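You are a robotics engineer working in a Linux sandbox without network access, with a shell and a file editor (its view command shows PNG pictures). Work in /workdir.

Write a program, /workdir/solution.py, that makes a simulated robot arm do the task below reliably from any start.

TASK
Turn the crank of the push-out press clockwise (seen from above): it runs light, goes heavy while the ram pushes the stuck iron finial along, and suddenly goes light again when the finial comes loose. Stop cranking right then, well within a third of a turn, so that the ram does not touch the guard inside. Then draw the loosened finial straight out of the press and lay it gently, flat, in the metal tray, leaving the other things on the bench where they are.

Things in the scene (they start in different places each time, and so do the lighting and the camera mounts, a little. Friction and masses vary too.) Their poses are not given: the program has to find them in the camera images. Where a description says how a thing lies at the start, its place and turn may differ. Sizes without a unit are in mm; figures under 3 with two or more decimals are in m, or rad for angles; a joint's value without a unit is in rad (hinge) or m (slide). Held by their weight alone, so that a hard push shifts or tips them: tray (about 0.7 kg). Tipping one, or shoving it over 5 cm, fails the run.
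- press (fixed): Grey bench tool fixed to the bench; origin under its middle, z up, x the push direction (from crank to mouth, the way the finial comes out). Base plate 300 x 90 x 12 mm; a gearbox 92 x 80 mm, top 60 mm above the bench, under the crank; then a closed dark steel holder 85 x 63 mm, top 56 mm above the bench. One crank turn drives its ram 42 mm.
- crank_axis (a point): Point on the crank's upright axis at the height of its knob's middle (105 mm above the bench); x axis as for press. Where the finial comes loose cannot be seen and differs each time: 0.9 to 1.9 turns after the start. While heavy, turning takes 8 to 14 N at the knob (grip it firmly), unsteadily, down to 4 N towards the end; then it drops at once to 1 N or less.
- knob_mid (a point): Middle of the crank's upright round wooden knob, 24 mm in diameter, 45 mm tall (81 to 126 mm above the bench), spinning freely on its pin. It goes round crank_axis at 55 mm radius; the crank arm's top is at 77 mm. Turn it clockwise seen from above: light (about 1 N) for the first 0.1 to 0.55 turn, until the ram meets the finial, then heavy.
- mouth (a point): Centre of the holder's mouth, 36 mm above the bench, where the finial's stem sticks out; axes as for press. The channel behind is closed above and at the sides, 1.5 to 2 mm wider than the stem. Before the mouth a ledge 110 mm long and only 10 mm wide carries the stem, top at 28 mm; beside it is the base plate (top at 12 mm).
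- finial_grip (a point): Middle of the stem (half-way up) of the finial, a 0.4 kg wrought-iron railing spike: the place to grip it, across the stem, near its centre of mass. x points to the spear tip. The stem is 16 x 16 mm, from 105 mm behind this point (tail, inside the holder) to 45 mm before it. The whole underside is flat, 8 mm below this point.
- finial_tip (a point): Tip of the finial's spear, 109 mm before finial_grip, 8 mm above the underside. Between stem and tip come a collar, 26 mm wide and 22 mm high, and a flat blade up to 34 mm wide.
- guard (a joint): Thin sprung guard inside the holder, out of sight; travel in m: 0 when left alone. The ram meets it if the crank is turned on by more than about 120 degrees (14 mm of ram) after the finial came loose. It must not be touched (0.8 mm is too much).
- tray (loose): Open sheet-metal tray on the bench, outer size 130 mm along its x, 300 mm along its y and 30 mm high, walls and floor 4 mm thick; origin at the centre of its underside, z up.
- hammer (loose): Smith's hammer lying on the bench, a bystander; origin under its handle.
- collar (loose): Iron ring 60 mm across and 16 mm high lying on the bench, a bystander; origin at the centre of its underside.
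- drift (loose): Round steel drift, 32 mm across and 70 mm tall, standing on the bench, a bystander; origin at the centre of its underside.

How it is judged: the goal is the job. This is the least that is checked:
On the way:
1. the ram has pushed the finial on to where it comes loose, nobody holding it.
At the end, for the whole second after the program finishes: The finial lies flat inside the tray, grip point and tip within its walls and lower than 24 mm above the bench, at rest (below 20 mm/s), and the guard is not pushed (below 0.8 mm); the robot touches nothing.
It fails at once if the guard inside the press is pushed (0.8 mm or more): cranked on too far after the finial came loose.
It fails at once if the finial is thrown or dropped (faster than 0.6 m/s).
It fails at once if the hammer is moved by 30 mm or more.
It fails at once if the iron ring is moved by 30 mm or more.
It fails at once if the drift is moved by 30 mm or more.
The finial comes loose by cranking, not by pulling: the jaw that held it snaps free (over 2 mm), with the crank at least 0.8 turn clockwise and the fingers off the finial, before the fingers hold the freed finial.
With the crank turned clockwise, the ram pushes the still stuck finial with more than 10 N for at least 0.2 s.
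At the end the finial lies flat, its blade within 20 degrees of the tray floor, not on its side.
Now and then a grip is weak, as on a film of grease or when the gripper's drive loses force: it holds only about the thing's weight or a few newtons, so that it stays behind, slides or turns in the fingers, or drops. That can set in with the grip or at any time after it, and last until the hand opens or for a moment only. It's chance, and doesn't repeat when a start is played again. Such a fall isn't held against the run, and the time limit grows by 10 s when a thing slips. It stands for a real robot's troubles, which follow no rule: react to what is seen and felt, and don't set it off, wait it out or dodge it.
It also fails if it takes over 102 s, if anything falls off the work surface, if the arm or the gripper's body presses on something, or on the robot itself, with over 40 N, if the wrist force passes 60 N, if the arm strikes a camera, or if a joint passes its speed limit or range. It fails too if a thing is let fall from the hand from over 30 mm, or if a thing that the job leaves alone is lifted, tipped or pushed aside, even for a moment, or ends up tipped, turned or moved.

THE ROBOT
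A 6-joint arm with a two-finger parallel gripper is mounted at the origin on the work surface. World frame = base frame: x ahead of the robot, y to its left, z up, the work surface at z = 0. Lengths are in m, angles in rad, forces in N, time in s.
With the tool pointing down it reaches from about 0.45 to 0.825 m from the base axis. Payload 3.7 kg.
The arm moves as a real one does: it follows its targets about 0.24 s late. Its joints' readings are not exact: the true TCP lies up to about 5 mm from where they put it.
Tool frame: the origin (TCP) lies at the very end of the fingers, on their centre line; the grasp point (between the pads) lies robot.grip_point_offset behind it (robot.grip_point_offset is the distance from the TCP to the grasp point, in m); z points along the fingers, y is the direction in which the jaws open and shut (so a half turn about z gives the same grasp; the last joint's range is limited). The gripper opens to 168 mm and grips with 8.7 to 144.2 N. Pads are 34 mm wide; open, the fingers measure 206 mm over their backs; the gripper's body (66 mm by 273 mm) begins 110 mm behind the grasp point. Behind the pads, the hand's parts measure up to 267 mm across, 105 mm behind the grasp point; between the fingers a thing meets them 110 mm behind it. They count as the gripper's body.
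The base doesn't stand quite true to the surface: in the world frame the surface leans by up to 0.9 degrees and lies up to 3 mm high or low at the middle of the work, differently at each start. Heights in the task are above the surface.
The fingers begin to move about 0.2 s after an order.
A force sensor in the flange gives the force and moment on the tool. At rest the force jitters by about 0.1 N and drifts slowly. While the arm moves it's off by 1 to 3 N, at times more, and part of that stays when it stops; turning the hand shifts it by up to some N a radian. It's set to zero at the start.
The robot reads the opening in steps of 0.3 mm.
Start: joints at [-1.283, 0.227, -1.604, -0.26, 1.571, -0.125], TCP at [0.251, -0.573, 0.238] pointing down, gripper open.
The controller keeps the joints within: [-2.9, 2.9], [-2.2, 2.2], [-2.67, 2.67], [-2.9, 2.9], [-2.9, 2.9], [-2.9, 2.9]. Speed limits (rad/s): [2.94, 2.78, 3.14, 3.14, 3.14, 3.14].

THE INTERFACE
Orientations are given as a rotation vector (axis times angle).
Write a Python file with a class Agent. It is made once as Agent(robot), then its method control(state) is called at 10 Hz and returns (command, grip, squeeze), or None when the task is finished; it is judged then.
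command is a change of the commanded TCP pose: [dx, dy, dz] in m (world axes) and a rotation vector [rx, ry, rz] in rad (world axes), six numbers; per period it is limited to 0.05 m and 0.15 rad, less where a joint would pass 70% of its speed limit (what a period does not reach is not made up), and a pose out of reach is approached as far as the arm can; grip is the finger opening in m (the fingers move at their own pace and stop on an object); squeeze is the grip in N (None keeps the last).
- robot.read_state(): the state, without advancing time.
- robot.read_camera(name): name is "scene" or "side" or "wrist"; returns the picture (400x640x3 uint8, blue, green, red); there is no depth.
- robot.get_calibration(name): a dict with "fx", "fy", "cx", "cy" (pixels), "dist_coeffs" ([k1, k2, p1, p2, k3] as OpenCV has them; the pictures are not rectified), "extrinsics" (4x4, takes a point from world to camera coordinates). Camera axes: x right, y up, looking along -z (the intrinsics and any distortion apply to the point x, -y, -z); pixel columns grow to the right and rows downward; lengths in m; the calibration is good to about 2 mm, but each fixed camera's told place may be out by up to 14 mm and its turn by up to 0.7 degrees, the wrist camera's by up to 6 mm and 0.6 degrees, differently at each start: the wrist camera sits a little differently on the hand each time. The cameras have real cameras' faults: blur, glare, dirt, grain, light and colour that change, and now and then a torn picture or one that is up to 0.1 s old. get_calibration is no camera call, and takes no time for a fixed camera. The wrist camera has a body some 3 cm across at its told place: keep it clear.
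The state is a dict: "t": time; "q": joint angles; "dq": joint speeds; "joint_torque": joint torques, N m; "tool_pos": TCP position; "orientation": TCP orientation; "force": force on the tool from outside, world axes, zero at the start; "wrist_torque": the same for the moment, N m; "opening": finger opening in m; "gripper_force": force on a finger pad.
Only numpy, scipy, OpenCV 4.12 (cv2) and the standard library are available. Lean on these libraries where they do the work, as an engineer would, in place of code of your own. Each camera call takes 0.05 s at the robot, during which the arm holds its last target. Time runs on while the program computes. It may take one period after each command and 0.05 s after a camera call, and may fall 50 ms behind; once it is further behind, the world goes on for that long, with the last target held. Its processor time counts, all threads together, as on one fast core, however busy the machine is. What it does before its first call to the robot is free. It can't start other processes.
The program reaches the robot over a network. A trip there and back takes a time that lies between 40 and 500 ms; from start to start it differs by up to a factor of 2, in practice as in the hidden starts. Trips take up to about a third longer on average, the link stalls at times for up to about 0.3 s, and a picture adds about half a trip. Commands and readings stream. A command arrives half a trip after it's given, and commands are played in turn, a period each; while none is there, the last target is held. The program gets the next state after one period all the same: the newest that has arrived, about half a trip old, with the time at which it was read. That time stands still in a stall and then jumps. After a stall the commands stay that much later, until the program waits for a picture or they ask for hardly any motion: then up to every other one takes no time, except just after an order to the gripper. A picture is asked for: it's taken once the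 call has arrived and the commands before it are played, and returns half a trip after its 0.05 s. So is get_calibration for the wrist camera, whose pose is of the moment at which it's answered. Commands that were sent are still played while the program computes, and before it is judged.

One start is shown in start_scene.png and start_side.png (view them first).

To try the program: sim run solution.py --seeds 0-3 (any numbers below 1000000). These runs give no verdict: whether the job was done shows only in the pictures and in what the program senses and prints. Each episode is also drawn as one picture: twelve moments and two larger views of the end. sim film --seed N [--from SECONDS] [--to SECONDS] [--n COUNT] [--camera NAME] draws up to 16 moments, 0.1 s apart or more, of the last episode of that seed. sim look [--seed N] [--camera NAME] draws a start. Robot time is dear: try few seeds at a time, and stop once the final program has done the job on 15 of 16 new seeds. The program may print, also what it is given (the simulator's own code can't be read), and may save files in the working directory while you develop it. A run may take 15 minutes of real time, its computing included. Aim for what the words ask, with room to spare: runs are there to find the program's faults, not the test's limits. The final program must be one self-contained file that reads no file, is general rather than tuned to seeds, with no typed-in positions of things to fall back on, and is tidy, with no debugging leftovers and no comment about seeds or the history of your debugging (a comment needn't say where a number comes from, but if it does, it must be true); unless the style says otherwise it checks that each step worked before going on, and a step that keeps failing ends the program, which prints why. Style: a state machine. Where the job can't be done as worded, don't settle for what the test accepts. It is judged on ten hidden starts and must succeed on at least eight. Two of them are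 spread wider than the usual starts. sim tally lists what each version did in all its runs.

View /workdir/start_scene.png

View /workdir/start_side.png

```bash
cd /workdir; ls -la; sim --help; sim run --help; sim look --help; sim film --help; nproc; python3 -c "import numpy, scipy, cv2; print(numpy.__version__, scipy.__version__, cv2.__version__)"
```

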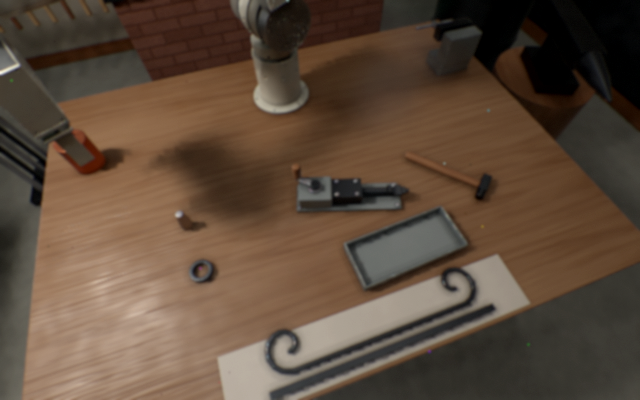

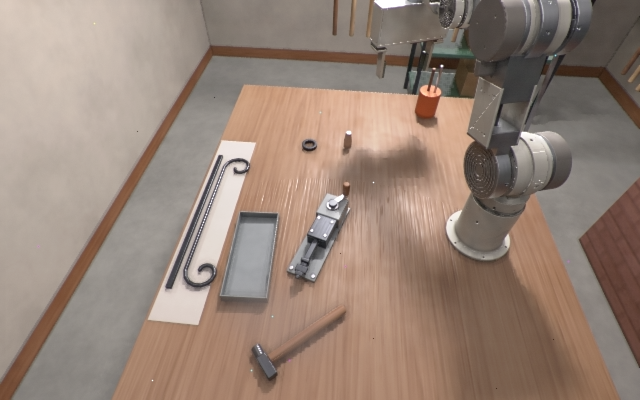

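```text
total 592
drwxr-xr-x  3 agent agent   4096 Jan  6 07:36 .
drwxr-xr-x 23 root  root    4096 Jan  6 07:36 ..
drwxr-xr-x  2 agent agent   4096 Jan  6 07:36 pics
-rw-r--r--  1 agent agent 291190 Jan  1  1970 start_scene.png
-rw-r--r--  1 agent agent 298549 Jan  1  1970 start_side.png
usage: sim [-h] {run,look,film,tally} ...

positional arguments:
  {run,look,film,tally}

options:
  -h, --help            show this help message and exit
usage: sim run [-h] [--seeds SEEDS] [--film] program

positional arguments:
  program

options:
  -h, --help     show this help message and exit
  --seeds SEEDS
  --film
usage: sim look [-h] [--seed SEED] [--camera CAMERA]

options:
  -h, --help       show this help message and exit
  --seed SEED
  --camera CAMERA
usage: sim film [-h] [--seed SEED] [--from START] [--to STOP] [--n N]
                [--camera CAMERA]

options:
  -h, --help       show this help message and exit
  --seed SEED
  --from START
  --to STOP
  --n N
  --camera CAMERA
4
2.3.5 1.16.1 4.12.0
```

```bash
cd /workdir; for s in 0 1 2 3 4 5 6 7; do sim look --seed $s; done; sim look --seed 0 --camera wrist; ls pics; sim tally
```

```text
picture: /workdir/pics/look_1.png
picture: /workdir/pics/look_2.png
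picture: /workdir/pics/look_3.png
picture: /workdir/pics/look_4.png
picture: /workdir/pics/look_5.png
picture: /workdir/pics/look_6.png
picture: /workdir/pics/look_7.png
picture: /workdir/pics/look_8.png
picture: /workdir/pics/look_9.png
look_1.png
look_2.png
look_3.png
look_4.png
look_5.png
look_6.png
look_7.png
look_8.png
look_9.png
no runs yet
```

```bash
cd /workdir; python3 -c "
import cv2,numpy as np
I=[cv2.imread(f'pics/look_{i}.png') for i in range(1,10)]
print([i.shape for i in I])
cv2.imwrite('m.png',np.vstack([np.hstack(I[i:i+3]) for i in (0,3,6)]))
"
```

View /workdir/m.png

```text
[(400, 640, 3), (400, 640, 3), (400, 640, 3), (400, 640, 3), (400, 640, 3), (400, 640, 3), (400, 640, 3), (400, 640, 3), (400, 640, 3)]
```

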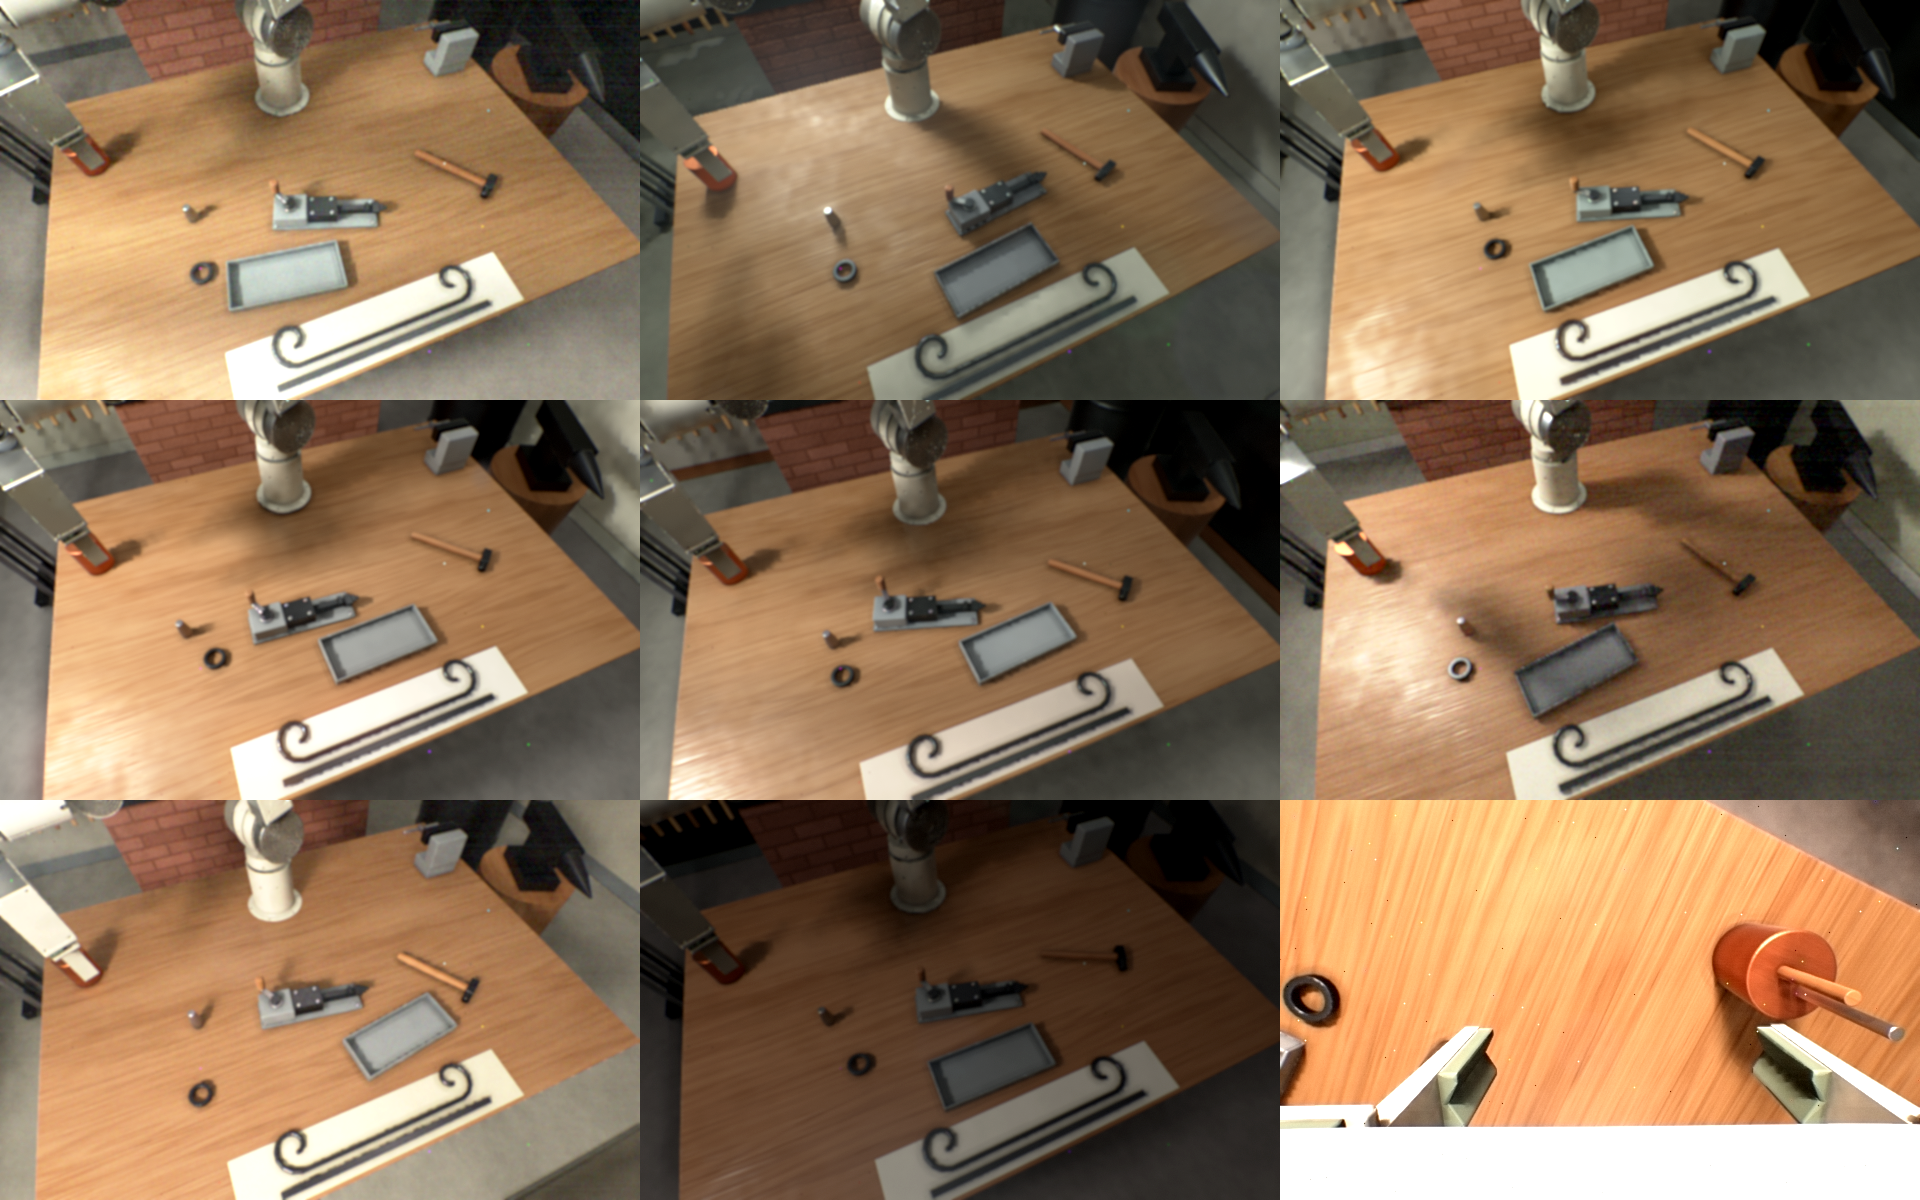

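```bash
cd /workdir; mkdir -p d; cat > probe.py <<'E'
import numpy as np, cv2, pickle, time, os
from scipy.spatial.transform import Rotation as R
np.set_printoptions(precision=4,suppress=True,linewidth=160)
class Agent:
    def __init__(s,robot):
        s.r=robot; s.g=s.run(); s.log=[]
        print([a for a in dir(robot) if not a.startswith('_')], robot.grip_point_offset)
    def control(s,st):
        s.st=st
        return next(s.g,None)
    def snap(s,n):
        im=s.r.read_camera(n); c=s.r.get_calibration(n); st=s.r.read_state()
        s.log.append((n,im,c,st)); return c
    def move(s,p,Rt,v=0.035):
        n=int(max(np.linalg.norm(p-s.p)/v,(Rt*s.R.inv()).magnitude()/0.1))+1
        d=(p-s.p)/n; w=(Rt*s.R.inv()).as_rotvec()/n
        for i in range(n): yield np.r_[d,w],0.168,20
        s.p=p; s.R=Rt
        for i in range(8):
            yield np.zeros(6),0.168,20
        print(s.st['t'],s.st['tool_pos']-p,s.st['q'],s.st['force'])
    def run(s):
        print(s.st)
        s.p=np.array(s.st['tool_pos']); s.R=R.from_rotvec(s.st['orientation']); print(s.R.as_matrix())
        for n in ('scene','side','wrist'):
            c=s.snap(n); print(n,c, np.linalg.inv(c['extrinsics']), s.log[-1][3]['t'])
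        T=np.eye(4);T[:3,:3]=s.R.as_matrix();T[:3,3]=s.p
        print('cam in tool',np.linalg.inv(T)@np.linalg.inv(c['extrinsics']))
        R0=s.R
        yield from s.move(np.array([0.3,-0.55,0.3]),s.R)
        for p,a in (([.55,-.05,.3],1.16),([.55,0.05,.22],1.16+1.57),([.55,0.,.2],1.16)):
            yield from s.move(np.array(p),R.from_rotvec([0,0,a])*R0)
            print(s.R.as_matrix())
            s.snap('wrist')
        pickle.dump(s.log,open('d/p%d.pkl'%len(os.listdir('d')),'wb'))
E
sim run probe.py --seeds 0
```

```text
seed 0: ran (11.18 s)
  peaks (forces smoothed over 0.04 s; joint_speed as a share of its limit): {'wrist_N': 3.7, 'joint_speed': 0.29}
  printed:
    ['IKError', 'get_calibration', 'grip_point_offset', 'read_camera', 'read_state'] 0.0115
    {'t': 0.0, 'q': array([-1.2831,  0.2266, -1.6042, -0.2595,  1.5708, -0.1251]), 'dq': array([ 0.0003, -0.0002, -0.0003,  0.    , -0.0007, -0.0002]), 'joint_torque': array([ -0.1735, -49.6493,  37.0376,  -8.7987,  -0.017 ,   0.0046]), 'tool_pos': array([ 0.2507, -0.5723,  0.2383]), 'orientation': array([-2.6293,  1.7188,  0.0006]), 'force': array([0., 0., 0.]), 'wrist_torque': array([-0.    , -0.0005,  0.0003]), 'gripper_force': 0.0, 'opening': 0.168112}
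    [[ 0.4012 -0.916  -0.0001]
     [-0.916  -0.4012  0.0005]
     [-0.0005 -0.0001 -1.    ]]
    scene {'fx': 334.0, 'fy': 334.0, 'cx': 324.92857142857144, 'cy': 200.92857142857142, 'dist_coeffs': array([-0.0207,  0.    ,  0.    ,  0.    ,  0.    ]), 'extrinsics': array([[ 0.3499,  0.9367,  0.0147, -0.1619],
           [-0.799 ,  0.2901,  0.5268,  0.3744],
           [ 0.4892, -0.196 ,  0.8499, -1.2587],
           [ 0.    ,  0.    ,  0.    ,  1.    ]])} [[ 0.3499 -0.799   0.4892  0.9715]
     [ 0.9367  0.2901 -0.196  -0.2037]
     [ 0.0147  0.5268  0.8499  0.875 ]
     [ 0.      0.      0.      1.    ]] 0.1333
    side {'fx': 361.84166666666664, 'fy': 361.3666666666667, 'cx': 319.43333333333334, 'cy': 198.23333333333332, 'dist_coeffs': array([-0.0513,  0.063 , -0.0003,  0.0013, -0.0217]), 'extrinsics': array([[-0.995 , -0.098 ,  0.0195,  0.5276],
           [ 0.0862, -0.7426,  0.6641, -0.1261],
           [-0.0506,  0.6625,  0.7474, -1.1523],
           [ 0.    ,  0.    ,  0.    ,  1.    ]])} [[-0.995   0.0862 -0.0506  0.4776]
     [-0.098  -0.7426  0.6625  0.7214]
     [ 0.0195  0.6641  0.7474  0.9346]
     [ 0.      0.      0.      1.    ]] 0.3667
    wrist {'fx': 365.1777777777778, 'fy': 366.23333333333335, 'cx': 319.5, 'cy': 199.5, 'dist_coeffs': array([-0.063,  0.06 ,  0.   ,  0.   ,  0.   ]), 'extrinsics': array([[-0.9159, -0.4013, -0.0002,  0.0158],
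           [ 0.3869, -0.8829, -0.2661, -0.568 ],
           [ 0.1066, -0.2438,  0.9639, -0.6326],
           [ 0.    ,  0.    ,  0.    ,  1.    ]])} [[-0.9159  0.3869  0.1066  0.3017]
     [-0.4013 -0.8829 -0.2438 -0.6494]
     [-0.0002 -0.2661  0.9639  0.4587]
     [ 0.      0.      0.      1.    ]] 0.6333
    cam in tool [[ 0.0001  0.9641  0.2656  0.0909]
     [ 1.     -0.0002  0.0001 -0.0158]
     [ 0.0001  0.2656 -0.9641 -0.2204]
     [ 0.      0.      0.      1.    ]]
    1.7417 [-0.0006 -0.0004 -0.0003] [-1.1974  0.201  -1.4443 -0.0741  1.5708 -0.0386] [-0.0222  0.357  -0.4547]
    4.1417 [-0.0004 -0.0016  0.0005] [-0.2354 -0.0244 -1.6884 -0.0937  1.571  -0.2344] [-6.0688 -2.4395 -0.3569]
    [[ 1.      0.002  -0.0005]
     [ 0.002  -1.      0.0001]
     [-0.0005 -0.0001 -1.    ]]
    6.8583 [ 0.0002 -0.0005  0.0005] [-0.0518  0.0302 -1.886  -0.3459  1.5706 -1.6225] [-4.7846 -9.5301 -0.2326]
    [[-0.0012  1.     -0.0001]
     [ 1.      0.0012 -0.0005]
     [-0.0005 -0.0001 -1.    ]]
    9.5417 [ 0.0001 -0.      0.0002] [-0.1422  0.047  -1.935  -0.4114  1.5706 -0.1459] [-5.5062 -1.9583 -0.4889]
    [[ 1.      0.002  -0.0005]
     [ 0.002  -1.      0.0001]
     [-0.0005 -0.0001 -1.    ]]
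seed 0 drawn, picture: /workdir/pics/film_1_0.png
1 run
```

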